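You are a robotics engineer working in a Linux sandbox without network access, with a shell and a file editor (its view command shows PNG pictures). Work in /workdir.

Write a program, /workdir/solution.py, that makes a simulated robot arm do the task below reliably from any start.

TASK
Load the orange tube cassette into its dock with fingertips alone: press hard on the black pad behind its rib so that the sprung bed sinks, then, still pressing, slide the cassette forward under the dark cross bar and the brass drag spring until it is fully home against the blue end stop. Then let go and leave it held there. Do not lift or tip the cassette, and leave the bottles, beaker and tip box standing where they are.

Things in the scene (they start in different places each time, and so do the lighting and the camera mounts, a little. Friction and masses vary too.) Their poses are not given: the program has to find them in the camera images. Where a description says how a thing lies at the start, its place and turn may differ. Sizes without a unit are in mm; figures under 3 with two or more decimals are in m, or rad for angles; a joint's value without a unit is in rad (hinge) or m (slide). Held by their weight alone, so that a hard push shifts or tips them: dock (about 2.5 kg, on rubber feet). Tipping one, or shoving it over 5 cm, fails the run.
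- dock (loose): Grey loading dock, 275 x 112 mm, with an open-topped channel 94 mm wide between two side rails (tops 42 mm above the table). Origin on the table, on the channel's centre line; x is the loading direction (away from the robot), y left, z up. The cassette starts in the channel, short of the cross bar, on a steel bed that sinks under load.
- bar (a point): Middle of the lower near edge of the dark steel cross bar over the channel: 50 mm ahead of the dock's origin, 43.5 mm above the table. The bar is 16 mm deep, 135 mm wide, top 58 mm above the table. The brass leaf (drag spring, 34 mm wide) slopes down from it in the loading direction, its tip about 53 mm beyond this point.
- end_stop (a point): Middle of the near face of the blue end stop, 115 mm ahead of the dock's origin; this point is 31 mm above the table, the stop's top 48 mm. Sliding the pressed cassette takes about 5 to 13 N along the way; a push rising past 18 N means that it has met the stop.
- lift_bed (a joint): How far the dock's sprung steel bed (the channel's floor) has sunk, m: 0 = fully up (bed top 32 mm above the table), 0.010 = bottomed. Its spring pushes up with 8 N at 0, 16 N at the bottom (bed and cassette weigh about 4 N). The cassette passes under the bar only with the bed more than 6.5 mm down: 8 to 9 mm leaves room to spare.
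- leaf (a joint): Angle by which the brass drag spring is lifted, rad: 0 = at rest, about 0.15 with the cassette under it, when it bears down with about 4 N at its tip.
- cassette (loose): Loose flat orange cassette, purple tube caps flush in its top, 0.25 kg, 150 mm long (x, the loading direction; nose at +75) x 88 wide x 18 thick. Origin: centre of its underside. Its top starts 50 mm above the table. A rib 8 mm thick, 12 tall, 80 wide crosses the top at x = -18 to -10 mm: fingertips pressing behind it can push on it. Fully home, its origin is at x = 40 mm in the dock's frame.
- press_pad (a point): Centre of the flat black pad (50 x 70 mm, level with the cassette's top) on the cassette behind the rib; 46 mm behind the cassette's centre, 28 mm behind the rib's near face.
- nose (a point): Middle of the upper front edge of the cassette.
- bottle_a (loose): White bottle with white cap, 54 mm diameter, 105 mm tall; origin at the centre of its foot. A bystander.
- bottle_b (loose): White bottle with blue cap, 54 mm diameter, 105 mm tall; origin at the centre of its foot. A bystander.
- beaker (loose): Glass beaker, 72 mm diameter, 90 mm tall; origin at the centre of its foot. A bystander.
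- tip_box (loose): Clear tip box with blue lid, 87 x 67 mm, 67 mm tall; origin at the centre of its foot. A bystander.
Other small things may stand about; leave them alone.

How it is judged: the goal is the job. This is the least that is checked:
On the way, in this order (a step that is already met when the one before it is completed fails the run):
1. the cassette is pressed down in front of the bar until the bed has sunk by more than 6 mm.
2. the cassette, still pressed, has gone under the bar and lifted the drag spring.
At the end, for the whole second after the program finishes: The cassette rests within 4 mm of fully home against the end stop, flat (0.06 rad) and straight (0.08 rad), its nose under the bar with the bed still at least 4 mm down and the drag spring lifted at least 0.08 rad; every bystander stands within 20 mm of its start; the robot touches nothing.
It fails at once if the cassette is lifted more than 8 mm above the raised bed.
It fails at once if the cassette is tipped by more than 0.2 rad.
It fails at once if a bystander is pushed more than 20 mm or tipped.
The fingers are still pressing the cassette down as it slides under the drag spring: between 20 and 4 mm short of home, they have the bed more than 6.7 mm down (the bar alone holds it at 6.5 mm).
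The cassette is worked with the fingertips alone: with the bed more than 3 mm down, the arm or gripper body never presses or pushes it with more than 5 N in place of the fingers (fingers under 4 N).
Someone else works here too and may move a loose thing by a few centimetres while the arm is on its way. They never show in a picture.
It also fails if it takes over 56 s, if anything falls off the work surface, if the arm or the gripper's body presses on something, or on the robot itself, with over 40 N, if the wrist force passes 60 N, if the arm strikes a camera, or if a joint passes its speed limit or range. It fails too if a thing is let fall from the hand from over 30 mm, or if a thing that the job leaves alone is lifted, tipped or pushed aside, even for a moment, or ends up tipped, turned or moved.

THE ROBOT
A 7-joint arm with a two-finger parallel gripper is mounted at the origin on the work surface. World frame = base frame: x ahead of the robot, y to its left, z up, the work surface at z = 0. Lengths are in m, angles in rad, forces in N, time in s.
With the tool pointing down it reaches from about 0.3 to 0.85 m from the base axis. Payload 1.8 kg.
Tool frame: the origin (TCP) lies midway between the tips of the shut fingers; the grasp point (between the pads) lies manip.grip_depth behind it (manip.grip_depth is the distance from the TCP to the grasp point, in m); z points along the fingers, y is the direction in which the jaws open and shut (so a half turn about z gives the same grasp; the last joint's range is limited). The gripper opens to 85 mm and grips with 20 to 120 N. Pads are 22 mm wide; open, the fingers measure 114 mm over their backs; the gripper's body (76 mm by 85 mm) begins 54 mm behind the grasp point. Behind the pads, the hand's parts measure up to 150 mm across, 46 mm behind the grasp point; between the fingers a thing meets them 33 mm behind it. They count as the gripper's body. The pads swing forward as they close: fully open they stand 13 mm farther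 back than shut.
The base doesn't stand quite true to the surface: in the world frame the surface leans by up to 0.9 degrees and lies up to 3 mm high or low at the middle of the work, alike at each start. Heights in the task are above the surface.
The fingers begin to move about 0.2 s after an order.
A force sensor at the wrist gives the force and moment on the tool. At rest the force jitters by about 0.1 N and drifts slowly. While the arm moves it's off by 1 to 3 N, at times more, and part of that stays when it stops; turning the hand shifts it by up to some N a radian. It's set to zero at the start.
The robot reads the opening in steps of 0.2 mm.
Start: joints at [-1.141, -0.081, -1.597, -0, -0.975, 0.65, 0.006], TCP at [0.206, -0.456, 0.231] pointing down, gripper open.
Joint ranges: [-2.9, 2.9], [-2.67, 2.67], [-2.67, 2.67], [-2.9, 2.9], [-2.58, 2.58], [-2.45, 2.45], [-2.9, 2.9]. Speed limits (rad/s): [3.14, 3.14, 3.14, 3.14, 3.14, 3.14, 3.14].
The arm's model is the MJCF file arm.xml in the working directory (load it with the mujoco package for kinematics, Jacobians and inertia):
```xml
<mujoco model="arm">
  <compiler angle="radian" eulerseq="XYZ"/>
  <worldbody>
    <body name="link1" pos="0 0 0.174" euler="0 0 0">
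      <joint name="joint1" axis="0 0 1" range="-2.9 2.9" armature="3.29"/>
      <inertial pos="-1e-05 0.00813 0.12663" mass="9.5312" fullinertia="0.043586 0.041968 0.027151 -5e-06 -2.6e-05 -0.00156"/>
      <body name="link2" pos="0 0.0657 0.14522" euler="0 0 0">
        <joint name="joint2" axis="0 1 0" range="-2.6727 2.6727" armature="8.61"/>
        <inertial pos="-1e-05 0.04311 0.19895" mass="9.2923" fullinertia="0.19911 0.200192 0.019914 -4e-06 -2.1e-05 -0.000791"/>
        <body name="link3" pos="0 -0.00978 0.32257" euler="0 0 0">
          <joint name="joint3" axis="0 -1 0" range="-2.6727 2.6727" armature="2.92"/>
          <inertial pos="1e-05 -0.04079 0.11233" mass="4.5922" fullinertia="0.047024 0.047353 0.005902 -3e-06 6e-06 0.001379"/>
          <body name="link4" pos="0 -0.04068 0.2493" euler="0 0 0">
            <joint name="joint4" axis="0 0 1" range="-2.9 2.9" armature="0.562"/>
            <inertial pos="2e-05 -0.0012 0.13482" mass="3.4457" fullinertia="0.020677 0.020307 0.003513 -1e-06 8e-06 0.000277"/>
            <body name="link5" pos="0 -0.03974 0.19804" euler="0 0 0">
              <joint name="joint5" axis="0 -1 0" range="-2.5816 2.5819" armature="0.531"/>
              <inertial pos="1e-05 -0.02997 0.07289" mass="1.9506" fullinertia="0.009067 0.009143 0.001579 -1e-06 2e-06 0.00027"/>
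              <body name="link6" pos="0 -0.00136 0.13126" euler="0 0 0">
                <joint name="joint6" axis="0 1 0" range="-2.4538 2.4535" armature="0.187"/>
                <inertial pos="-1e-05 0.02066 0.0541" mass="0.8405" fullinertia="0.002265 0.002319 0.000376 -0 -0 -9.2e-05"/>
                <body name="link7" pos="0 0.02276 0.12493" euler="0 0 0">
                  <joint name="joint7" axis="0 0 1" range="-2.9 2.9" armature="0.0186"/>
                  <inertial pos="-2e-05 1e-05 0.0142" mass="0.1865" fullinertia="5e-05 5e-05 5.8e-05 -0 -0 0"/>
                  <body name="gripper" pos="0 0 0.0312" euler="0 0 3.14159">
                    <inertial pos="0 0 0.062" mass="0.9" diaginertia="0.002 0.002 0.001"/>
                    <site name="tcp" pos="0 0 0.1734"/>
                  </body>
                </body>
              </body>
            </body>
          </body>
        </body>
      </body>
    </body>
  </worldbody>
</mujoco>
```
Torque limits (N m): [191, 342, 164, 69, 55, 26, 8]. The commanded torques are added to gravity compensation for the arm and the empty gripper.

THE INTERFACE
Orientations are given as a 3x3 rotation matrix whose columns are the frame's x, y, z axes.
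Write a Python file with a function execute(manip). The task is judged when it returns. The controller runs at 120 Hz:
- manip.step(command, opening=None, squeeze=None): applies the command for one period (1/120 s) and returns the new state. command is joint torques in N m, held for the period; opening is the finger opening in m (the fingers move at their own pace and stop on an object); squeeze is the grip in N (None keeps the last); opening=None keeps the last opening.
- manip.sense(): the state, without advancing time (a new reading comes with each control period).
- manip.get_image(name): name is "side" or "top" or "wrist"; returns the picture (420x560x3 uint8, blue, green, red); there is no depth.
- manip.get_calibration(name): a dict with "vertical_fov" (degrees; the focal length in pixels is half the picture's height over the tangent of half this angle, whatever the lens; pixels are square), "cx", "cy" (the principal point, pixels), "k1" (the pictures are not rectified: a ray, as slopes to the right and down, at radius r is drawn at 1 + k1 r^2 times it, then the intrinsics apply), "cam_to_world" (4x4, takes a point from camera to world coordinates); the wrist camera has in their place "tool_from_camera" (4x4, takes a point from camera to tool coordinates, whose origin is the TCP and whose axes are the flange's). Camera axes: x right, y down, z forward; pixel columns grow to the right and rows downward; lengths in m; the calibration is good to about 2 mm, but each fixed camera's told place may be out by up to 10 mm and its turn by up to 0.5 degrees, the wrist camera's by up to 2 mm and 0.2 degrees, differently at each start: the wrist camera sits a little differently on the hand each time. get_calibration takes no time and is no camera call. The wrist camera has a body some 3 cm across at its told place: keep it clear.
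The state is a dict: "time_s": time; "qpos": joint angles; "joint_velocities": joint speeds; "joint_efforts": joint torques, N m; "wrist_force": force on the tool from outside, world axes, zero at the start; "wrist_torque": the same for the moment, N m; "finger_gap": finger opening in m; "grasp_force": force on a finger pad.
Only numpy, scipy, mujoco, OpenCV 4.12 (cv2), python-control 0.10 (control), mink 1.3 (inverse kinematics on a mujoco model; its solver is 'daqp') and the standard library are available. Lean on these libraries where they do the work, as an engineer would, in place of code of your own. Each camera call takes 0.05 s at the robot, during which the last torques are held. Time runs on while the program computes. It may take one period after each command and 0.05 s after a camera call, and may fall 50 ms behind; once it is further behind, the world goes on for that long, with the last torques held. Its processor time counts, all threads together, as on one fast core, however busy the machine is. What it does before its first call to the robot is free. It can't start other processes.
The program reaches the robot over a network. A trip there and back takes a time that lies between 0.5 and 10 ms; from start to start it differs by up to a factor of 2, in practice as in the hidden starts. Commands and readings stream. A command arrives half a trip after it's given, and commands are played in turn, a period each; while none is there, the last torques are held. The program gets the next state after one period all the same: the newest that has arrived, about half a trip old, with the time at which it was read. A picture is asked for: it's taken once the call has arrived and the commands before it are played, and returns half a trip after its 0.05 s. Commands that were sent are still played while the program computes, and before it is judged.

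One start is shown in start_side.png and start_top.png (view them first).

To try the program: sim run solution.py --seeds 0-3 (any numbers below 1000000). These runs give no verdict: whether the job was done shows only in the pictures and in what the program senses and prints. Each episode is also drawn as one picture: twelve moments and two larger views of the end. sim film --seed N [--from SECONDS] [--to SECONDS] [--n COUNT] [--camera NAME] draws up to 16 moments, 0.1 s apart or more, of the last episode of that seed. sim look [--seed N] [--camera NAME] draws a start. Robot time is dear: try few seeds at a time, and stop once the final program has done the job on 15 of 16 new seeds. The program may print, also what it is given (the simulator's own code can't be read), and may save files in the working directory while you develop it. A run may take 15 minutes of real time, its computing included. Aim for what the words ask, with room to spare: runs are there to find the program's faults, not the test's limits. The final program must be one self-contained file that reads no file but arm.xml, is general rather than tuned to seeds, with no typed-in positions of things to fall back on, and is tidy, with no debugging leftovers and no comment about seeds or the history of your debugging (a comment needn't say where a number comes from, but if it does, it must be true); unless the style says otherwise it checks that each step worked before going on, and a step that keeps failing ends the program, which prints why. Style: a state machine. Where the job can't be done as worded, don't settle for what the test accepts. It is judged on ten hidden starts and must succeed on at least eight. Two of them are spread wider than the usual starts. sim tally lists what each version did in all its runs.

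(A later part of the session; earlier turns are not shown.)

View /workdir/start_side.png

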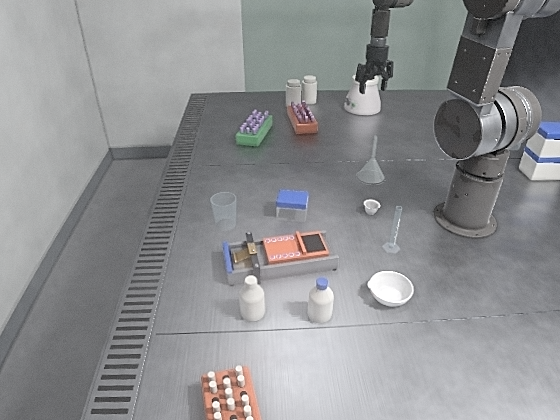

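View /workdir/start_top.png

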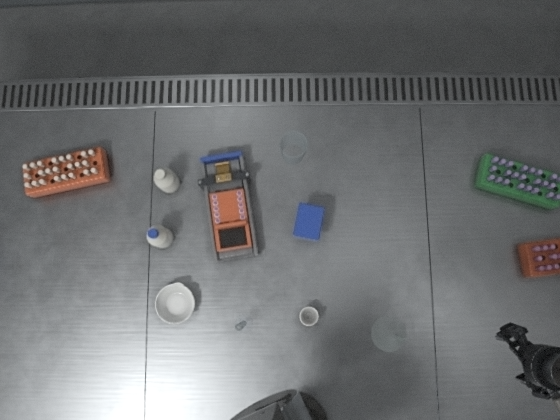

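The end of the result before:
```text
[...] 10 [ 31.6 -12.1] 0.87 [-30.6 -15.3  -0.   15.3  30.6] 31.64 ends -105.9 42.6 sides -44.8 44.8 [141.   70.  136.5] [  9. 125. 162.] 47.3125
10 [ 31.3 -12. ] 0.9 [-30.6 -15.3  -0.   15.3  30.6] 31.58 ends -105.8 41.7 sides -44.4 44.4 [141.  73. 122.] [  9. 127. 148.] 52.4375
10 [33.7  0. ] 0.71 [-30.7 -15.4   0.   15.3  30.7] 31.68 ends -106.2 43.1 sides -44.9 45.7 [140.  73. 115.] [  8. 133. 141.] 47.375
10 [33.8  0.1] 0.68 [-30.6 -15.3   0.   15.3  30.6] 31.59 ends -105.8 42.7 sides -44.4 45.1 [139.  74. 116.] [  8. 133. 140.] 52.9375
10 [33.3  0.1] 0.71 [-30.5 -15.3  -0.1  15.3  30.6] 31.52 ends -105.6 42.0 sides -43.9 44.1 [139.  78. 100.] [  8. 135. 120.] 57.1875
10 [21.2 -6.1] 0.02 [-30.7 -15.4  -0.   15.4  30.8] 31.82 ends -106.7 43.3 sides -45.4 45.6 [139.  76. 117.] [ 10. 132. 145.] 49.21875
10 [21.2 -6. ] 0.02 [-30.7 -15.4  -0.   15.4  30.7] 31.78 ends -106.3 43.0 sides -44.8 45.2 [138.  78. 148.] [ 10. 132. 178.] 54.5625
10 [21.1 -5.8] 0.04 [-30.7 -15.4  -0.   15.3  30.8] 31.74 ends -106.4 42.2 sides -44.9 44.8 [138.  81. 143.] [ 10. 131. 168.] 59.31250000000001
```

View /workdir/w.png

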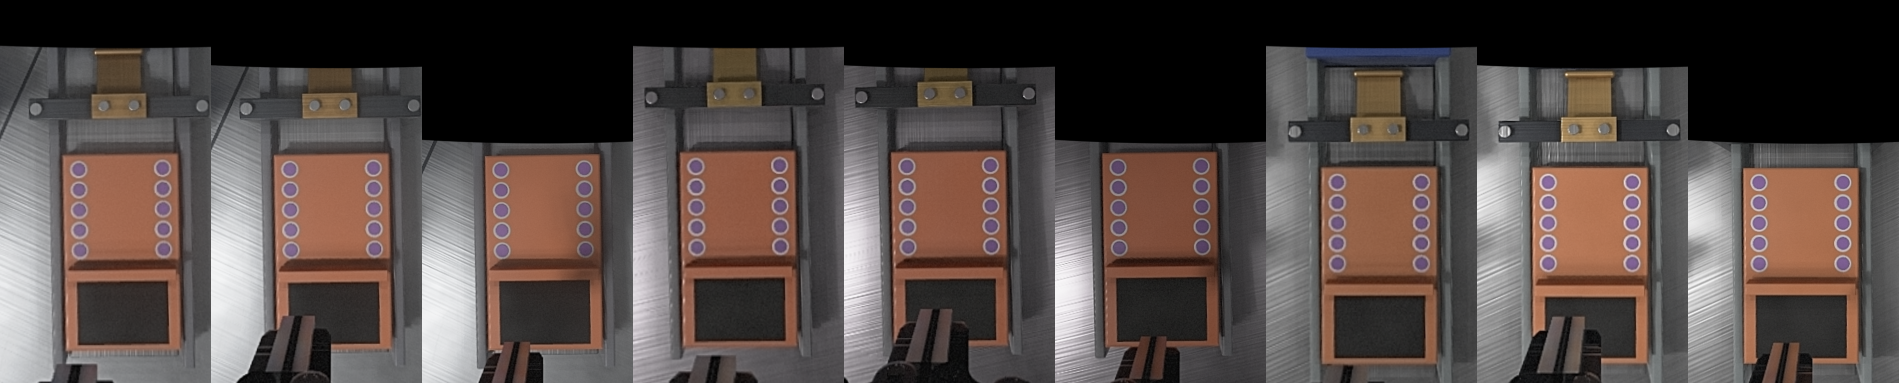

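```bash
cd /workdir; cat > solution.py <<'E'
"""Load the tube cassette into its dock with the shut fingertips.

A state machine. The top camera finds the cassette roughly; the wrist camera
measures it (by its tube caps) and the dock (by its end stop). Pressing and
sliding are position-controlled and guarded by the wrist force. Units: m, rad, N, s.
"""
from collections import Counter
from dataclasses import dataclass
from enum import Enum, auto

import cv2
import mink
import mujoco
import numpy as np
from scipy.optimize import least_squares

DT = 1 / 120
UP = np.array([0.0, 0.0, 1.0])

# The cassette, in its own frame. The caps' places were measured in wrist pictures.
CASSETTE_TOP = 0.050
HALF_LENGTH, HALF_WIDTH = 0.075, 0.044
PAD_X, PAD_HALF_LENGTH, PAD_HALF_WIDTH = -0.046, 0.025, 0.035
RIB_X = -0.018
CAPS = np.array([[0.001 + 0.0155 * i, y, 0.0] for y in (-0.032, 0.032) for i in range(5)])

# The dock, in its own frame. The stop's thickness was measured in wrist pictures.
BAR_X = 0.050
STOP_X, STOP_TOP, STOP_THICKNESS = 0.115, 0.048, 0.012
HOME_X = STOP_X - HALF_LENGTH
BED_TRAVEL, BED_HELD = 0.010, 0.0065

# How the job is done.
FINGER_HALF_WIDTH = 0.011
PRESS_X = -0.037          # where the fingertips land, in the cassette's frame
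SURVEY_HEIGHT = 0.24      # fingertip height for travelling and for seeing the dock
HOVER_CLEARANCE = 0.025   # above the cassette's top, clear of the rib and the bar
SLIDE_DEPTH = 0.0088      # how far the bed is kept down while sliding
TOUCH_FORCE, BOTTOM_FORCE, STOP_FORCE, ABORT_FORCE = 2.5, 18.0, 18.0, 40.0
HOME_TOLERANCE = 0.003
MAX_FAILURES = 3          # of any one state
TIME_LIMIT = 50.0         # no new attempt is begun after this


class StepFailed(Exception):
    """A state did not achieve what it is for; the message says why."""


def rot_z(yaw):
    c, s = np.cos(yaw), np.sin(yaw)
    return np.array([[c, -s, 0.0], [s, c, 0.0], [0.0, 0.0, 1.0]])


@dataclass
class Frame:
    """A level frame: an origin in the world and a turn about the vertical."""
    origin: np.ndarray
    yaw: float

    @property
    def axes(self):
        return rot_z(self.yaw)

    def to_world(self, points):
        return self.origin + np.asarray(points) @ self.axes.T

    def to_local(self, points):
        return (np.asarray(points) - self.origin) @ self.axes


# ------------------------------------------------------------------ vision

def grid(xs, ys, z=0.0):
    """Points of a level grid; rows go along x, columns along y."""
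    return np.stack(np.broadcast_arrays(xs[:, None], ys[None, :], z), axis=-1)


def colours(image):
    """Blue, green and red as shares of each pixel's brightest channel."""
    image = image.astype(np.float32)
    return cv2.split(image / np.maximum(image.max(axis=-1, keepdims=True), 40.0))


def orangeness(image):
    b, g, r = colours(image)
    return np.clip((np.minimum(r - b, 1.5 * (r - g)) - 0.1) / 0.3, 0, 1)


def blueness(image):
    b, g, r = colours(image)
    return np.clip((np.minimum(b - r, b - g) - 0.1) / 0.25, 0, 1)


def purple(image):
    b, g, r = colours(image)
    return (b - g > 0.14) & (r - g > 0.04) & (b > r - 0.05)


class View:
    """A picture together with the camera's model and pose."""

    def __init__(self, image, calibration, pose):
        self.image = image
        self.position, self.axes = pose[:3, 3], pose[:3, :3]
        self.focal = image.shape[0] / 2 / np.tan(np.radians(calibration["vertical_fov"]) / 2)
        self.centre = np.array([calibration["cx"], calibration["cy"]])
        self.k1 = calibration["k1"]

    def project(self, points):
        local = (points - self.position) @ self.axes
        ray = local[..., :2] / local[..., 2:]
        radius2 = np.minimum((ray ** 2).sum(axis=-1, keepdims=True), 1.5)
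        return self.centre + self.focal * ray * (1 + self.k1 * radius2)

    def sample(self, points):
        """The picture as seen at a grid of world points; black outside the view."""
        return cv2.remap(self.image, self.project(points).astype(np.float32), None, cv2.INTER_LINEAR)

    def on_plane(self, pixels, z):
        """Where the rays through some pixels meet the level plane at height z."""
        slopes = cv2.undistortPoints(((pixels - self.centre) / self.focal)[:, None],
                                     np.eye(3), np.array([self.k1, 0, 0, 0]))[:, 0]
        rays = np.c_[slopes, np.ones(len(slopes))] @ self.axes.T
        return self.position + rays * (z - self.position[2]) / rays[:, 2:]


def find_cassette(view):
    """Rough frame of the cassette's top: the best match of an orange slab with a pad in it."""
    cell = 0.004
    xs, ys = np.arange(0.15, 1.0, cell), np.arange(-0.65, 0.65, cell)
    scene = orangeness(view.sample(grid(xs, ys, CASSETTE_TOP)))
    half = 25
    span = np.arange(-half, half + 1) * cell
    best_score, best = -1.0, None
    for yaw in np.arange(-1.5, 1.51, 0.075):
        x, y, _ = np.moveaxis(grid(span, span) @ rot_z(yaw), -1, 0)
        slab = (abs(x) < HALF_LENGTH) & (abs(y) < HALF_WIDTH)
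        pad = (abs(x - PAD_X) < PAD_HALF_LENGTH) & (abs(y) < PAD_HALF_WIDTH)
        caps = (x > -0.004) & (x < 0.068) & (abs(abs(y) - CAPS[-1, 1]) < 0.006)
        template = ((slab & ~pad) - 0.7 * caps).astype(np.float32)
        misfit, _, (col, row), _ = cv2.minMaxLoc(cv2.matchTemplate(scene, template, cv2.TM_SQDIFF))
        score = 1 - misfit / (template ** 2).sum()
        if score > best_score:
            best_score = score
            best = Frame(np.array([xs[row + half], ys[col + half], CASSETTE_TOP]), yaw)
    if best_score < 0.5:
        raise StepFailed(f"no cassette in the top picture (best match {best_score:.2f})")
    return best


def cap_pixels(view, z):
    """Centres of the round purple spots that have a cap's size at height z."""
    mask = purple(cv2.GaussianBlur(view.image, (0, 0), 0.8)).astype(np.uint8)
    _, _, stats, centres = cv2.connectedComponentsWithStats(mask)
    width, height, area = stats[1:, 2:].T
    diameter = np.sqrt(4 * area / np.pi) * (view.position[2] - z) / view.focal
    is_round = (area > 0.55 * width * height) & (abs(np.log(width / height)) < 0.4)
    return centres[1:][is_round & (diameter > 0.006) & (diameter < 0.013)]


def measure_cassette(view, guess):
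    """Frame of the cassette's top, fitted to the tube caps in a wrist picture."""
    pixels = cap_pixels(view, guess.origin[2])
    if len(pixels) < 6:
        raise StepFailed(f"only {len(pixels)} tube caps in the wrist picture")
    spots = view.on_plane(pixels, guess.origin[2])
    nearest = np.argsort(np.linalg.norm(spots - guess.to_world(CAPS.mean(axis=0)), axis=1))[:16]
    pixels, spots = pixels[nearest], spots[nearest]

    # Try each spot as each cap at each turn, and keep the placing that explains most spots.
    reach, best = 0.004, None
    for yaw in guess.yaw + np.arange(-0.5, 0.51, 0.05):
        origins = (spots[:, None] - CAPS @ rot_z(yaw).T).reshape(len(spots), len(CAPS), 3)
        tried = origins.reshape(-1, 3)
        gaps = np.linalg.norm(origins[None] - tried[:, None, None], axis=-1)
        costs = (np.minimum(gaps.min(axis=2), reach) ** 2).sum(axis=1)
        i = costs.argmin()
        if best is None or costs[i] < best[0]:
            best = costs[i], np.r_[tried[i], yaw], gaps[i]
    _, start, gaps = best
    matched = gaps.min(axis=1) < reach
    caps, pixels = CAPS[gaps.argmin(axis=1)[matched]], pixels[matched]
    if len(caps) < 6 or np.ptp(caps[:, 0]) < 0.99 * np.ptp(CAPS[:, 0]):
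        raise StepFailed("the tube caps seen do not fix the cassette's place")

    fit = least_squares(lambda p: (view.project(Frame(p[:3], p[3]).to_world(caps)) - pixels).ravel(),
                        start, loss="soft_l1", f_scale=0.5, x_scale=[1, 1, 1, 20])
    if np.median(abs(fit.fun)) > 1.0 or abs(fit.x[2] - guess.origin[2]) > 0.02:
        raise StepFailed("the tube caps fit the cassette badly")
    return Frame(fit.x[:3], fit.x[3])


def measure_dock(view, cassette, table_z):
    """Frame of the dock, from the far top edge of the blue stop that lies ahead of the cassette."""
    cell = 0.0005
    xs, ys = np.arange(HALF_LENGTH - 0.01, 0.24, cell), np.arange(-0.036, 0.0361, 0.002)
    lane = Frame(np.r_[cassette.origin[:2], table_z + STOP_TOP], cassette.yaw)
    points = lane.to_world(grid(xs, ys))
    blue = cv2.blur(blueness(view.sample(points)), (1, 5)) > 0.5
    in_view = view.project(points)[..., 1] > 2
    edge = []
    for col in range(len(ys)):
        first = blue[:, col].argmax()
        length = (~blue[first:, col]).argmax()
        if 0.5 < length * cell / STOP_THICKNESS < 2.2 and in_view[first + length, col]:
            edge.append((ys[col], xs[first + length] - cell / 2))
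    if len(edge) < 0.6 * len(ys):
        raise StepFailed("the end stop is not in view ahead of the cassette")
    dy, dx, y, x = cv2.fitLine(np.float32(edge) * 1000, cv2.DIST_HUBER, 0, 0.01, 0.001).ravel()
    slope = float(dx / dy)
    if abs(slope) > 0.08:
        raise StepFailed("the end stop is not square to the cassette")
    far_edge = Frame(lane.to_world([(x - slope * y) / 1000, 0, -STOP_TOP]), cassette.yaw - np.arctan(slope))
    return Frame(far_edge.to_world([-STOP_THICKNESS - STOP_X, 0, 0]), far_edge.yaw)


# --------------------------------------------------------------------- arm

class Arm:
    """Tracks a tool pose: differential IK, then joint PID with friction fed forward."""

    KP = np.array([3000, 5000, 3000, 600, 600, 200, 30.0])
    KD = np.array([200, 330, 170, 25, 25, 8, 0.8])
    KI = 4.0 * KP
    # Joint friction, identified from free moves.
    DRY = np.array([7.9, 15.4, 9.6, 2.7, 2.45, 0.93, 0.36])
    VISCOUS = np.array([5.3, 5.5, 4.7, 1.2, 1.2, 0.4, 0.22])

    def __init__(self, manip):
        self.manip = manip
        self.model = mujoco.MjModel.from_xml_path("arm.xml")
        self.data = mujoco.MjData(self.model)
        self.plan = mink.Configuration(self.model)
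        self.reach = mink.FrameTask("tcp", "site", position_cost=1.0, orientation_cost=0.3)
        self.posture = mink.PostureTask(self.model, np.array([0, 1, 1, 10, 1, 1, 0]) * 1e-3, gain=0.02)
        self.limits = [mink.ConfigurationLimit(self.model, min_distance_from_limits=0.1),
                       mink.VelocityLimit(self.model, {f"joint{i}": 2.0 for i in range(1, 8)})]
        self.joint_speed, self.integral = np.zeros(7), np.zeros(7)
        self.velocity, self.force, self.force_zero = np.zeros(3), np.zeros(3), np.zeros(3)
        self.read(manip.sense())
        self.plan.update(self.state["qpos"])
        self.posture.set_target(self.state["qpos"])
        self.goal, self.turn = self.tcp.copy(), mink.SO3.from_matrix(self.axes)

    @property
    def time(self):
        return self.state["time_s"]

    def read(self, state):
        self.state = state
        self.data.qpos[:] = state["qpos"]
        mujoco.mj_forward(self.model, self.data)
        self.tcp = self.data.site_xpos[0].copy()
        self.axes = self.data.site_xmat[0].reshape(3, 3).copy()
        self.force = self.force + 0.25 * (state["wrist_force"] - self.force_zero - self.force)

    def step(self):
        """One control period towards self.goal and self.turn, with the fingers shut."""
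        error = self.plan.q - self.state["qpos"]
        self.reach.set_target(mink.SE3.from_rotation_and_translation(self.turn, self.goal))
        speed = mink.solve_ik(self.plan, [self.reach, self.posture], DT, "daqp",
                              damping=1e-9, limits=self.limits)
        self.plan.integrate_inplace(speed, DT)
        inertial = np.zeros(7)
        mujoco.mj_mulM(self.model, self.data, inertial, np.clip((speed - self.joint_speed) / DT, -4, 4))
        self.joint_speed = speed
        self.integral = np.clip(self.integral + self.KI * error * DT, -2 * self.DRY, 2 * self.DRY)
        friction = 0.9 * self.DRY * np.tanh((speed + 4 * error) / 0.004) + self.VISCOUS * speed
        feedback = self.KP * error + self.KD * (speed - self.state["joint_velocities"]) + self.integral
        self.read(self.manip.step(inertial + friction + feedback, opening=0.0, squeeze=60))

    def hold(self, seconds):
        """Stand still; returns the mean force meanwhile."""
        self.velocity = np.zeros(3)
        forces = []
        for _ in range(round(seconds / DT)):
            self.step()
            forces.append(self.force)
        return np.mean(forces, axis=0)

    def zero_force(self):
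        self.force_zero = self.force_zero + self.hold(0.25)
        self.force = np.zeros(3)

    def move(self, goal, yaw=None, max_force=15.0):
        """A smooth straight move; with a yaw, the tool ends pointing down and turned to it."""
        start, turn = self.goal, self.turn
        end_turn = turn if yaw is None else mink.SO3.from_matrix(rot_z(yaw) @ np.diag([1.0, -1.0, -1.0]))
        swing = (turn.inverse() @ end_turn).log()
        seconds = max(0.5, 3.4 * np.sqrt(np.linalg.norm(goal - start)), 1.3 * np.linalg.norm(swing))
        self.velocity = np.zeros(3)
        for u in np.linspace(0, 1, round(seconds / DT) + 1)[1:]:
            u = u ** 3 * (10 - 15 * u + 6 * u * u)
            self.goal, self.turn = start + u * (goal - start), turn @ mink.SO3.exp(u * swing)
            self.step()
            if np.linalg.norm(self.force) > max_force:
                raise StepFailed("the hand met something on its way")
        if np.linalg.norm(self.tcp - goal) > 0.005:
            raise StepFailed("the arm did not reach its goal")

    def drive(self, velocity):
        """One control period at a tool velocity, which is eased into."""
        self.velocity = self.velocity + np.clip(velocity - self.velocity, -0.1 * DT, 0.1 * DT)
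        self.goal = self.goal + self.velocity * DT
        self.step()
        if np.linalg.norm(self.force) > ABORT_FORCE:
            raise StepFailed("the force on the hand is too high")

    def look(self, camera):
        """Take a picture. Joint friction alone holds the arm while it is taken and worked on."""
        self.hold(0.25)
        self.manip.step(np.zeros(7))
        image = self.manip.get_image(camera)
        self.read(self.manip.sense())
        calibration = self.manip.get_calibration(camera)
        if camera != "wrist":
            return View(image, calibration, calibration["cam_to_world"])
        tool = np.eye(4)
        tool[:3, :3], tool[:3, 3] = self.axes, self.tcp
        return View(image, calibration, tool @ calibration["tool_from_camera"])


# ----------------------------------------------------------- state machine

class State(Enum):
    LOCATE = auto()
    SURVEY = auto()
    HOVER = auto()
    TOUCH = auto()
    PRESS = auto()
    SLIDE = auto()
    RELEASE = auto()
    VERIFY = auto()
    DONE = auto()


class Loader:
    """Each state is a method that returns the next state or raises StepFailed."""

    def __init__(self, manip):
        self.arm = Arm(manip)
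        self.start = self.arm.goal
        self.cassette = None    # frame of the cassette's top
        self.dock = None
        self.top_z = None       # fingertip height at which the pad was touched

    def run(self):
        handlers = {State.LOCATE: self.locate, State.SURVEY: self.survey, State.HOVER: self.hover,
                    State.TOUCH: self.touch, State.PRESS: self.press, State.SLIDE: self.slide,
                    State.RELEASE: self.release, State.VERIFY: self.verify}
        state, failures = State.LOCATE, Counter()
        while state is not State.DONE:
            try:
                state = handlers[state]()
            except StepFailed as failure:
                print(f"{self.arm.time:.1f} s: {state.name} failed: {failure}")
                failures[state] += 1
                if not self.withdraw() or failures[state] >= MAX_FAILURES or self.arm.time > TIME_LIMIT:
                    print(f"Giving up in {state.name}: {failure}")
                    return
                state = State.LOCATE if state in (State.LOCATE, State.SURVEY) else State.SURVEY
        self.arm.hold(0.1)

    # Helpers

    def cassette_x(self):
        """How far along the dock the cassette was when last measured."""
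        return self.dock.to_local(self.cassette.origin)[0]

    def bed_depth(self):
        """How far the bed was down then: the bar holds it once the nose is underneath."""
        return BED_HELD if self.dock and self.cassette_x() + HALF_LENGTH > BAR_X + 0.002 else 0.0

    def dock_force(self):
        """The force with which the fingers push: along the dock, to its left, and down."""
        return (self.arm.force @ self.dock.axes) * [-1, -1, 1]

    def go_high_above(self, point, yaw):
        self.arm.move(np.r_[point[:2], SURVEY_HEIGHT], yaw)

    def remeasure(self):
        """Measure the cassette from where the hand is; it must still be where it was."""
        seen = measure_cassette(self.arm.look("wrist"), self.cassette)
        shift = np.linalg.norm((seen.origin - self.cassette.origin)[:2])
        if shift > 0.005 or abs(seen.yaw - self.cassette.yaw) > 0.03:
            self.dock = Frame(seen.to_world(self.cassette.to_local(self.dock.origin)),
                              self.dock.yaw + seen.yaw - self.cassette.yaw)
            self.cassette = seen
            raise StepFailed(f"the cassette has been moved by {shift * 1000:.0f} mm")
        self.cassette = seen

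    def lower_until(self, force, speed, lowest):
        while self.arm.force[2] < force:
            if self.arm.goal[2] < lowest:
                raise StepFailed(f"went down without meeting a force of {force} N")
            self.arm.drive(-speed * UP)
        self.arm.velocity = np.zeros(3)
        return self.arm.tcp[2]

    def let_go(self):
        """Ease the push, so as not to drag the cassette, then rise straight off it."""
        arm, start = self.arm, self.arm.goal
        while self.dock_force()[0] > 2.0 and np.linalg.norm(arm.goal - start) < 0.003:
            arm.drive(self.dock.axes @ [-0.004, 0, 0])
        arm.hold(0.1)
        while arm.goal[2] < start[2] + BED_TRAVEL:
            backwards = -0.008 if arm.force[2] < 1.0 else 0.0
            arm.drive(self.dock.axes @ [backwards, 0, 0.012])
        arm.hold(0.05)
        arm.move(arm.goal + HOVER_CLEARANCE * UP)

    def withdraw(self):
        """After a failure, get the hand clear of everything. Returns whether that worked."""
        try:
            self.arm.hold(0.1)
            if self.cassette and self.arm.goal[2] < self.cassette.origin[2] + 0.015:
                self.let_go()
        except StepFailed as failure:
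            print(f"Could not withdraw: {failure}")
            return False
        return True

    # States

    def locate(self):
        """Find the cassette from above, with the arm out of the top camera's way."""
        if np.linalg.norm(self.arm.goal - self.start) > 0.01:
            self.go_high_above(self.arm.goal, None)
            self.arm.move(self.start)
        self.cassette, self.dock = find_cassette(self.arm.look("top")), None
        return State.SURVEY

    def survey(self):
        """Measure cassette and dock with the wrist camera."""
        for _ in range(3):
            station = self.dock.origin if self.dock else self.cassette.to_world([0.06, 0, 0])
            self.go_high_above(station, self.cassette.yaw)
            view = self.arm.look("wrist")
            self.cassette = measure_cassette(view, self.cassette)
            beside = self.cassette.to_local(self.arm.tcp)
            try:
                table_z = self.cassette.origin[2] - CASSETTE_TOP + self.bed_depth()
                self.dock = measure_dock(view, self.cassette, table_z)
                return State.HOVER
            except StepFailed:
                if np.hypot(beside[0] - 0.06, beside[1]) < 0.005:
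                    raise
                self.dock = None
        raise StepFailed("found no place from which the whole dock is seen")

    def hover(self):
        """Come down to just above the pad and check that nothing has been moved meanwhile."""
        self.arm.move(self.cassette.to_world([PRESS_X, 0, HOVER_CLEARANCE]), self.dock.yaw)
        self.remeasure()
        if self.arm.state["finger_gap"] > 0.003:
            raise StepFailed("the fingers have not shut")
        return State.TOUCH

    def touch(self):
        """Lower the fingertips onto the pad and check that it is the pad they are on."""
        arm, expected = self.arm, self.cassette.origin[2]
        arm.zero_force()
        arm.move(self.cassette.to_world([PRESS_X, 0, 0.008]), max_force=6.0)
        self.top_z = self.lower_until(TOUCH_FORCE, 0.007, expected - 0.008)
        self.remeasure()
        x, y, _ = self.cassette.to_local(arm.tcp)
        if abs(x - PRESS_X) > 0.006 or abs(y) > 0.01 or abs(self.top_z - expected) > 0.006:
            raise StepFailed("the fingertips did not land on the pad")
        return State.PRESS

    def press(self):
        """Sink the bed to its bottom, then come back up to the sliding depth."""
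        travel = BED_TRAVEL - self.bed_depth()
        bottom_z = self.lower_until(BOTTOM_FORCE, 0.006, self.top_z - travel - 0.005)
        if self.top_z - bottom_z < travel - 0.0015:
            raise StepFailed(f"the bed sank only {(self.top_z - bottom_z) * 1000:.1f} mm")
        self.arm.move(np.r_[self.arm.goal[:2], bottom_z + BED_TRAVEL - SLIDE_DEPTH], max_force=ABORT_FORCE)
        if self.arm.hold(0.2)[2] < 4.0:
            raise StepFailed("the fingers are not holding the bed down")
        return State.SLIDE

    def slide(self):
        """Push the pressed cassette along the channel until the end stop answers."""
        arm = self.arm
        # The fingertips either keep their place on the pad or slip forward as far as the rib.
        earliest = HOME_X + self.cassette.to_local(arm.tcp)[0]
        latest = HOME_X + RIB_X - FINGER_HALF_WIDTH
        while True:
            x = self.dock.to_local(arm.tcp)[0]
            push, side, down = self.dock_force()
            if push > STOP_FORCE:
                break
            if self.dock.to_local(arm.goal)[0] > latest + 0.006:
                raise StepFailed("did not feel the end stop")
            forward = np.clip(0.005 + 2.0 * (earliest - 0.004 - x), 0.005, 0.022)
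            sideways = -0.001 * (side - np.clip(side, -1.5, 1.5))
            upward = 0.0004 * (down - np.clip(down, 5.0, 14.0))
            arm.drive(self.dock.axes @ [forward, sideways, upward])
        arm.hold(0.05)
        if x < earliest - 0.004:
            raise StepFailed(f"the cassette jammed {(earliest - x) * 1000:.0f} mm short of home")
        return State.RELEASE

    def release(self):
        self.let_go()
        return State.VERIFY

    def verify(self):
        """Look at the cassette from clear above it: it must lie straight against the stop."""
        self.cassette = Frame(self.dock.to_world([HOME_X, 0, CASSETTE_TOP - BED_HELD]), self.dock.yaw)
        self.arm.move(self.dock.to_world([0.02, 0, 0.15]))
        view = self.arm.look("wrist")
        self.cassette = measure_cassette(view, self.cassette)
        self.dock = measure_dock(view, self.cassette, self.cassette.origin[2] - CASSETTE_TOP + BED_HELD)
        gap, skew = HOME_X - self.cassette_x(), self.cassette.yaw - self.dock.yaw
        if abs(gap) > HOME_TOLERANCE or abs(skew) > 0.06:
            raise StepFailed(f"the cassette is {gap * 1000:.1f} mm from home, {skew:.3f} rad askew")
        print(f"{self.arm.time:.1f} s: loaded; seen {gap * 1000:.1f} mm from the stop, {skew:.3f} rad askew")
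        return State.DONE


def execute(manip):
    cv2.setNumThreads(1)
    Loader(manip).run()
E
cat > dev/wrap.py <<'E'

import pickle, time as _t
def execute(manip):
    cv2.setNumThreads(1)
    L=Loader(manip);arm=L.arm;log=[];views=[];ev=[]
    st=arm.step;lk=arm.look
    def step():
        st();log.append(np.r_[arm.time,arm.tcp,arm.goal,arm.force,arm.state["qpos"],arm.state["wrist_torque"],arm.state["finger_gap"]])
    def look(c):
        v=lk(c);views.append((c,arm.time,dict(v.__dict__)));return v
    arm.step=step;arm.look=look
    for n in "locate survey hover touch press slide release verify".split():
        def w(f=getattr(L,n),n=n):
            t=arm.time
            try: return f()
            finally: ev.append((n,t,arm.time,L.cassette and (L.cassette.origin,L.cassette.yaw),L.dock and (L.dock.origin,L.dock.yaw),L.top_z))
        setattr(L,n,w)
    try: L.run()
    finally:
        c=ev[0][3][0] if ev[0][3] else np.zeros(3)
        fn=f"dev/log/{_t.time():.0f}_{c[0]*1e3:.0f}_{c[1]*1e3:.0f}.pkl";print(fn)
        pickle.dump((np.array(log),views,ev),open(fn,"wb"))
E
mkdir -p dev/log; python - <<'E'
import sys,pickle,glob,time;sys.path.insert(0,'.')
from solution import *
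import solution
for fn in sorted(glob.glob("dev/p2_*.pkl")):
    cal,imgs,L,c,yaw=pickle.load(open(fn,"rb"))
    t=time.time();f=find_cassette(View(imgs[0][1],cal['top'],cal['top']['cam_to_world']));print(f,c,yaw,time.time()-t)
    for n,im,T in imgs:
        if n=='wrist':
            t=time.time();v=View(im,cal['wrist'],T@cal['wrist']['tool_from_camera'])
            print('  ',len(cap_pixels(v,.05)),measure_cassette(v,f),time.time()-t)
E
```

```text
Frame(origin=array([0.462, 0.246, 0.05 ]), yaw=np.float64(0.44999999999999885)) [0.46251829 0.2468354  0.        ] 0.43240812 0.5721628665924072
   10 Frame(origin=array([0.46689851, 0.23505041, 0.0471229 ]), yaw=np.float64(0.4478765329013393)) 0.6662077903747559
   10 Frame(origin=array([0.46697241, 0.23504894, 0.04717145]), yaw=np.float64(0.44844071255537626)) 0.06857061386108398
   10 Frame(origin=array([0.46703407, 0.23517877, 0.0473184 ]), yaw=np.float64(0.44829062533558084)) 0.05094122886657715
   10 Frame(origin=array([0.46711203, 0.23522767, 0.04737594]), yaw=np.float64(0.448309137665015)) 0.054078102111816406
Frame(origin=array([0.494, 0.07 , 0.05 ]), yaw=np.float64(-0.22500000000000075)) [0.49429777 0.06762646 0.        ] -0.23684889 0.11870837211608887
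   10 Frame(origin=array([0.49541775, 0.06716654, 0.04651105]), yaw=np.float64(-0.2245752298898312)) 0.04853940010070801
   10 Frame(origin=array([0.4954208 , 0.0672707 , 0.04666034]), yaw=np.float64(-0.22415417554478023)) 0.04930996894836426
   10 Frame(origin=array([0.49550796, 0.06725047, 0.04684977]), yaw=np.float64(-0.22407243722964618)) 0.05093812942504883
   10 Frame(origin=array([0.49558761, 0.06727862, 0.04695231]), yaw=np.float64(-0.2241672833451519)) 0.051934242248535156
Frame(origin=array([0.562, 0.042, 0.05 ]), yaw=np.float64(-0.37500000000000067)) [0.56609537 0.04090206 0.        ] -0.41822428 0.13701081275939941
   10 Frame(origin=array([0.55339059, 0.03987407, 0.04787416]), yaw=np.float64(-0.4178336429824033)) 0.08748817443847656
   10 Frame(origin=array([0.55344092, 0.04003193, 0.0481293 ]), yaw=np.float64(-0.41746902129828184)) 0.055788516998291016
   10 Frame(origin=array([0.55370439, 0.04012476, 0.04829801]), yaw=np.float64(-0.41776396427207285)) 0.05555605888366699
   10 Frame(origin=array([0.55368845, 0.04015067, 0.04838594]), yaw=np.float64(-0.41752505398573136)) 0.057306766510009766
```

```bash
cd /workdir; cat > dev/run.sh <<'E'
cat solution.py dev/wrap.py > dev/logged.py; sim run dev/logged.py --seeds $1
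E
cat > dev/plot.py <<'E'
import sys,pickle,glob;sys.path.insert(0,'.')
from solution import *
import matplotlib.pyplot as plt
n=int(sys.argv[1]);fs=sorted(glob.glob("dev/log/*.pkl"))[-n:]
f,A=plt.subplots(3,n,figsize=(min(6*n,24),11),squeeze=False);rows=[]
for k,fn in enumerate(fs):
    L,views,ev=pickle.load(open(fn,"rb"));a=A[:,k]
    rows.append(np.hstack(([v['image'] for c,t,v in views if c=='wrist']+[np.zeros((420,560,3),np.uint8)]*4)[:4]))
    e=[e for e in ev if e[0]=='touch']
    if not e: continue
    e=e[-1];D=Frame(*e[4]);m=(L[:,0]>e[1]);L=L[m];t=L[:,0]
    P=D.to_local(L[:,1:4])*1e3;G=D.to_local(L[:,4:7])*1e3;F=L[:,7:10]@D.axes*[-1,-1,1];dep=(e[5]-L[:,3])*1e3
    a[0].plot(t,F);a[0].plot(t,dep,'k');a[0].set_ylim(-5,25);a[0].set_title(fn)
    a[1].plot(P[:,0],F);a[1].plot(P[:,0],dep,'k');a[1].plot(P[:,0],P[:,1],'m');a[1].set_ylim(-5,25)
    m=dep>-3;a[2].plot(dep[m],F[m,2])
    for x in a:x.grid()
    print(fn,'touch z - seen z',(e[5]-e[3][0][2])*1e3,'start x',D.to_local(e[3][0])[0],'skew',e[3][1]-e[4][1],'maxx',P[dep>0,0].max())
plt.tight_layout();plt.savefig("m.png");cv2.imwrite("w.png",np.vstack(rows))
E
sh dev/run.sh 1,2; python dev/plot.py 2
```

View /workdir/m.png

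View /workdir/w.png

```text
seed 1: ran (47.15 s, 0.39 s of it while the program computed)
  peaks (forces smoothed over 0.04 s; joint_speed as a share of its limit): {'wrist_N': 21.03, 'joint_speed': 0.42}
  printed:
    18.8 s: SLIDE failed: did not feel the end stop
    31.1 s: SLIDE failed: did not feel the end stop
    43.4 s: SLIDE failed: did not feel the end stop
    Giving up in SLIDE: did not feel the end stop
    dev/log/1799217160_462_246.pkl
seed 2: ran (22.69 s, 0.23 s of it while the program computed)
  peaks (forces smoothed over 0.04 s; joint_speed as a share of its limit): {'wrist_N': 23.78, 'joint_speed': 0.3}
  printed:
    21.3 s: loaded; seen -1.3 mm from the stop, 0.000 rad askew
    dev/log/1799217126_566_42.pkl
seed 1 drawn, picture: /workdir/pics/film_7_1.png
seed 2 drawn, picture: /workdir/pics/film_7_2.png
2 run
dev/log/1799217126_566_42.pkl touch z - seen z -0.9225129340030419 start x -0.043978493127357875 skew -0.008778819542498817 maxx 12.690659911475315
dev/log/1799217160_462_246.pkl touch z - seen z -1.2275015876983124 start x 0.04145137498537294 skew 0.00015197246511922113 maxx 15.928783127644271
```

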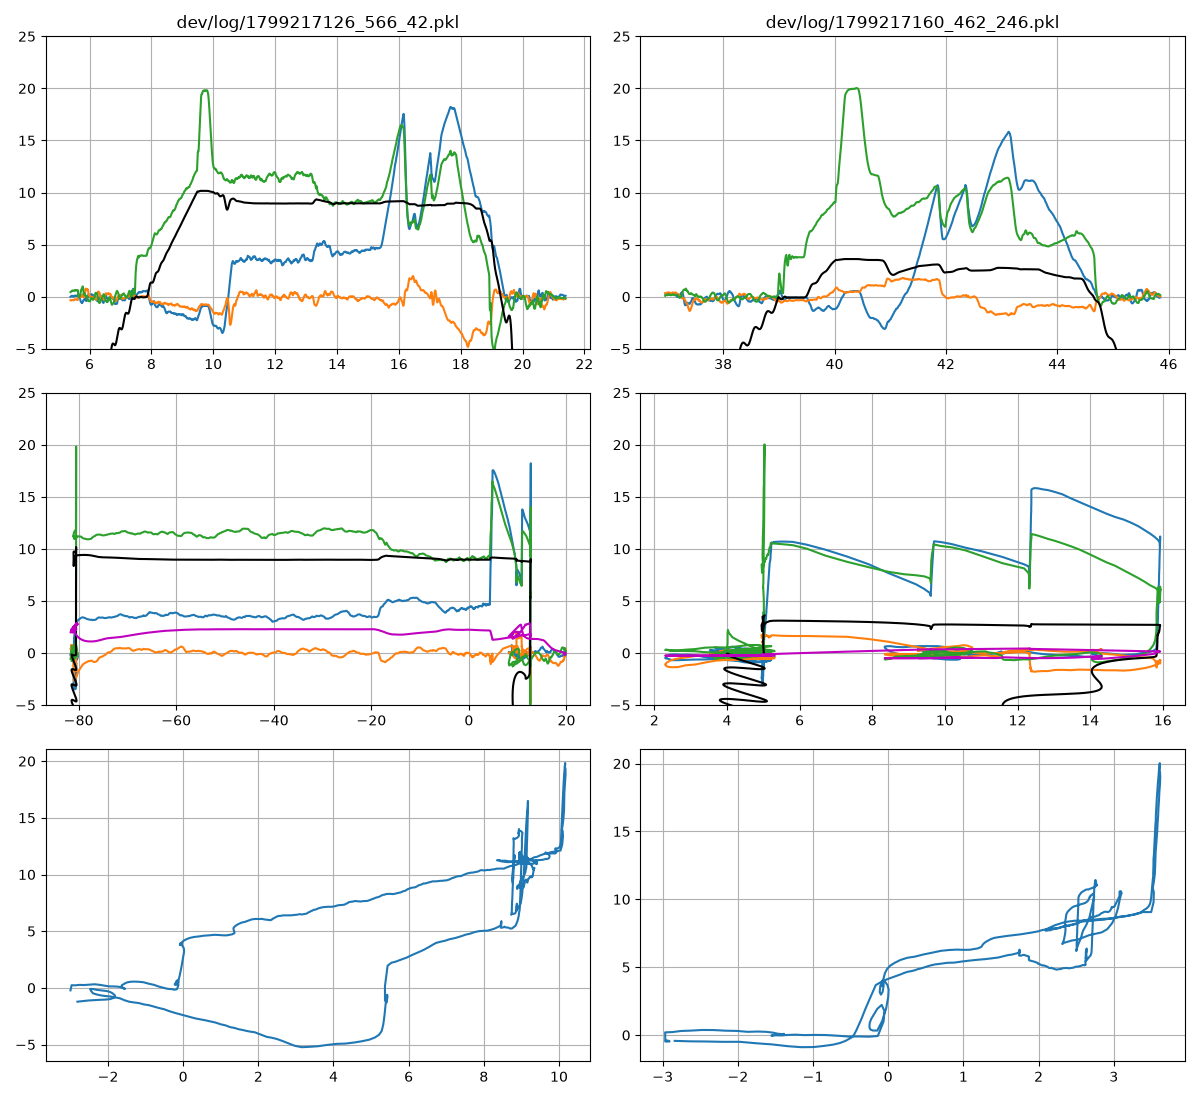

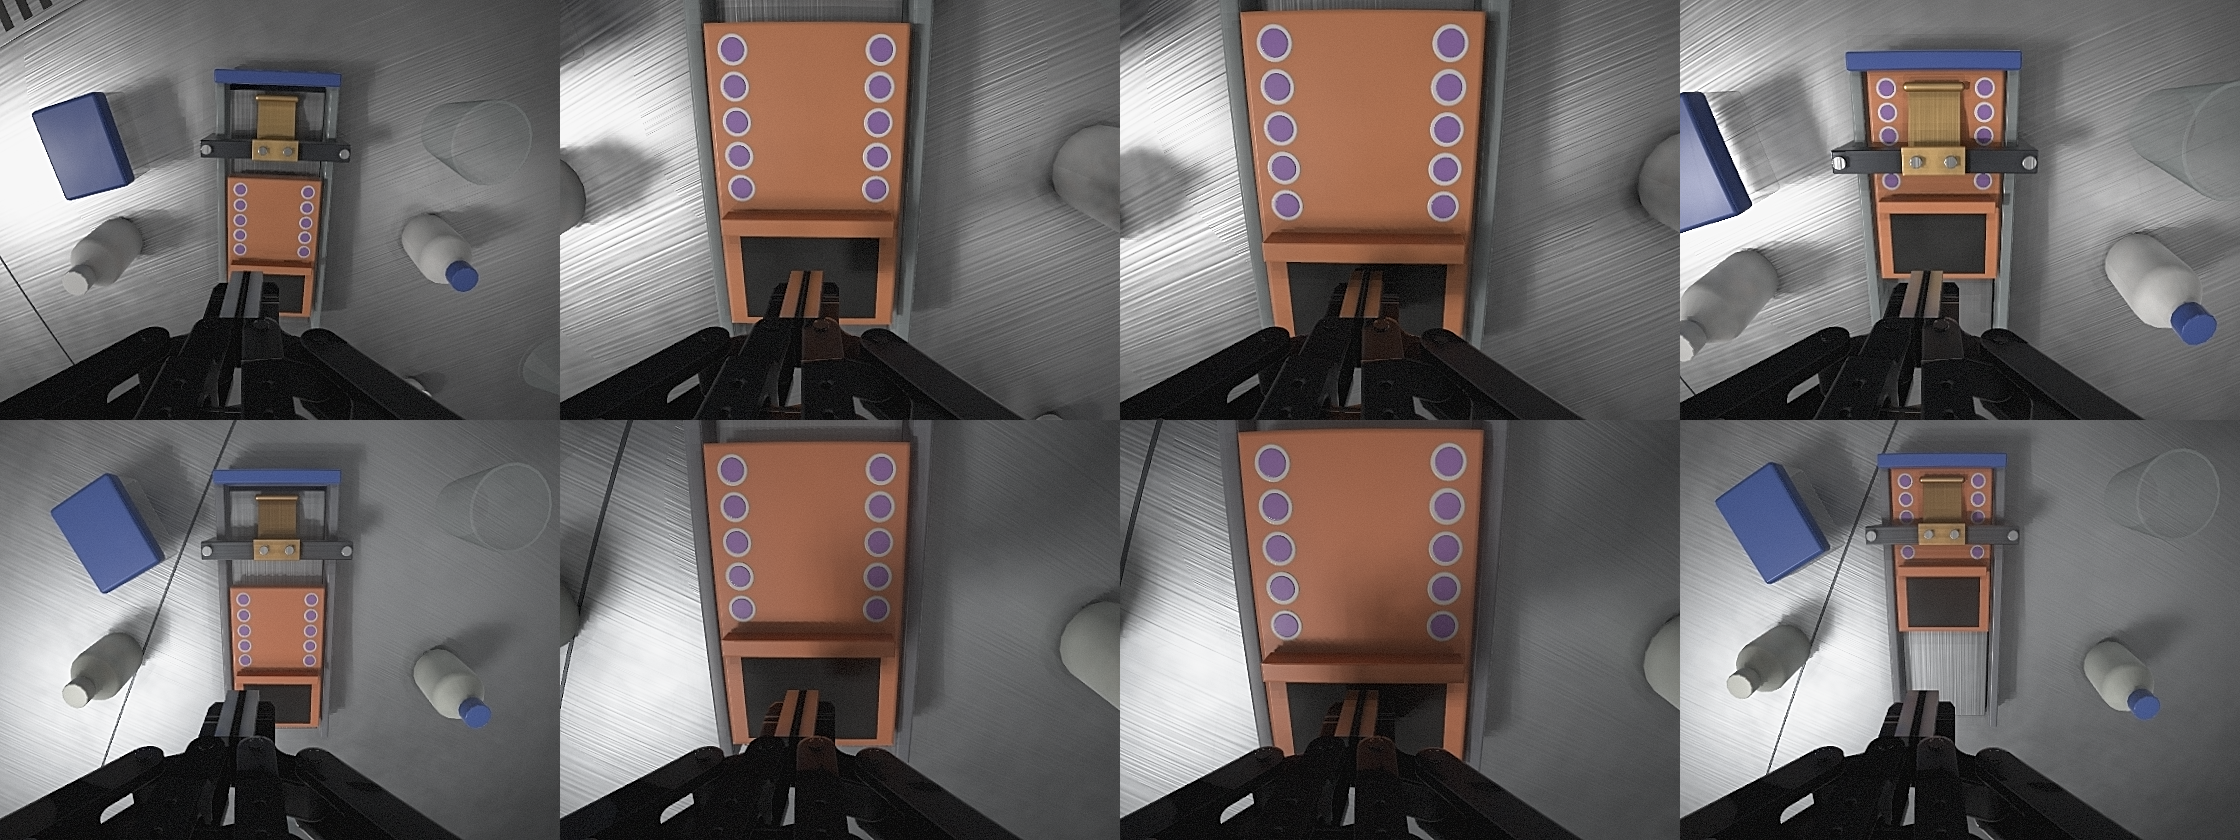

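```bash
cd /workdir; cat > dev/a.py <<'E'
import sys,pickle,glob;sys.path.insert(0,'.')
from solution import *
import matplotlib.pyplot as plt
np.set_printoptions(precision=4,suppress=True)
fs=sorted(glob.glob("dev/log/*.pkl"))
f,A=plt.subplots(3,2,figsize=(18,12))
for k,fn in enumerate(fs[-2:]):
    L,views,ev=pickle.load(open(fn,"rb"))
    for e in ev: print(e[0],round(e[2],1),e[3],e[4])
    D=Frame(*ev[1][4]);e=[e for e in ev if e[0]=='slide'][0];m=(L[:,0]>e[2]-4)&(L[:,0]<e[2]+2);l=L[m]
    A[0,k].plot(l[:,0],l[:,7:10]@D.axes*[-1,-1,1]);A[1,k].plot(l[:,0],D.to_local(l[:,1:4])[:,0]*1e3,l[:,0],D.to_local(l[:,4:7])[:,0]*1e3)
    A[1,k].plot(l[:,0],(ev[3][5]-l[:,3])*1e3,'k');A[1,k].grid()
    for c,t,d in views:
        v=View.__new__(View);v.__dict__=d
        if c=='wrist' and v.position[2]>.25:
            xs=np.arange(.105,.135,.0002);A[2,k].plot(xs*1e3,blueness(v.sample(D.to_world(grid(xs,np.arange(-.03,.03,.002),.048)))).mean(1),label=str(t))
    A[2,k].legend();A[2,k].grid()
plt.tight_layout();plt.savefig('m.png')
E
python dev/a.py
```

View /workdir/m.png

```text
locate 0.3 (array([0.566, 0.042, 0.05 ]), np.float64(-0.37500000000000067)) None
survey 3.5 (array([0.5535, 0.0398, 0.0486]), np.float64(-0.4192140847883894)) (array([ 0.5932,  0.0206, -0.0014]), np.float64(-0.40876387947086246))
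hover 5.4 (array([0.5537, 0.0401, 0.0483]), np.float64(-0.41755634961317784)) (array([ 0.5932,  0.0206, -0.0014]), np.float64(-0.40876387947086246))
touch 7.8 (array([0.5537, 0.0402, 0.0482]), np.float64(-0.4175426990133613)) (array([ 0.5932,  0.0206, -0.0014]), np.float64(-0.40876387947086246))
press 10.3 (array([0.5537, 0.0402, 0.0482]), np.float64(-0.4175426990133613)) (array([ 0.5932,  0.0206, -0.0014]), np.float64(-0.40876387947086246))
slide 17.7 (array([0.5537, 0.0402, 0.0482]), np.float64(-0.4175426990133613)) (array([ 0.5932,  0.0206, -0.0014]), np.float64(-0.40876387947086246))
release 20.0 (array([0.5537, 0.0402, 0.0482]), np.float64(-0.4175426990133613)) (array([ 0.5932,  0.0206, -0.0014]), np.float64(-0.40876387947086246))
verify 21.3 (array([0.6312, 0.005 , 0.042 ]), np.float64(-0.40768905134445843)) (array([ 0.5933,  0.0214, -0.0015]), np.float64(-0.40768905134445843))
locate 0.3 (array([0.462, 0.246, 0.05 ]), np.float64(0.44999999999999885)) None
survey 3.8 (array([0.4669, 0.2349, 0.0471]), np.float64(0.44779233796938295)) (array([ 0.5132,  0.2566, -0.0029]), np.float64(0.451684062739933))
hover 5.8 (array([0.467 , 0.2352, 0.0473]), np.float64(0.4481100098564714)) (array([ 0.5132,  0.2566, -0.0029]), np.float64(0.451684062739933))
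touch 8.2 (array([0.4671, 0.2352, 0.0472]), np.float64(0.4479719271205276)) (array([ 0.5132,  0.2566, -0.0029]), np.float64(0.451684062739933))
press 10.8 (array([0.4671, 0.2352, 0.0472]), np.float64(0.4479719271205276)) (array([ 0.5132,  0.2566, -0.0029]), np.float64(0.451684062739933))
slide 18.8 (array([0.4671, 0.2352, 0.0472]), np.float64(0.4479719271205276)) (array([ 0.5132,  0.2566, -0.0029]), np.float64(0.451684062739933))
survey 22.9 (array([0.5533, 0.2774, 0.0414]), np.float64(0.44911821454012163)) (array([ 0.5164,  0.2586, -0.0021]), np.float64(0.4565735683350007))
hover 24.7 (array([0.5534, 0.2775, 0.0412]), np.float64(0.44942719484322635)) (array([ 0.5164,  0.2586, -0.0021]), np.float64(0.4565735683350007))
touch 27.1 (array([0.5535, 0.2774, 0.0414]), np.float64(0.4500538187769963)) (array([ 0.5164,  0.2586, -0.0021]), np.float64(0.4565735683350007))
press 28.6 (array([0.5535, 0.2774, 0.0414]), np.float64(0.4500538187769963)) (array([ 0.5164,  0.2586, -0.0021]), np.float64(0.4565735683350007))
slide 31.1 (array([0.5535, 0.2774, 0.0414]), np.float64(0.4500538187769963)) (array([ 0.5164,  0.2586, -0.0021]), np.float64(0.4565735683350007))
survey 35.2 (array([0.5565, 0.279 , 0.0413]), np.float64(0.4498456292008906)) (array([ 0.5193,  0.2611, -0.0022]), np.float64(0.4498456292008906))
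hover 37.0 (array([0.5567, 0.2789, 0.0413]), np.float64(0.44931027314870164)) (array([ 0.5193,  0.2611, -0.0022]), np.float64(0.4498456292008906))
touch 39.4 (array([0.5567, 0.2791, 0.0413]), np.float64(0.4499976016660098)) (array([ 0.5193,  0.2611, -0.0022]), np.float64(0.4498456292008906))
press 40.9 (array([0.5567, 0.2791, 0.0413]), np.float64(0.4499976016660098)) (array([ 0.5193,  0.2611, -0.0022]), np.float64(0.4498456292008906))
slide 43.4 (array([0.5567, 0.2791, 0.0413]), np.float64(0.4499976016660098)) (array([ 0.5193,  0.2611, -0.0022]), np.float64(0.4498456292008906))
```

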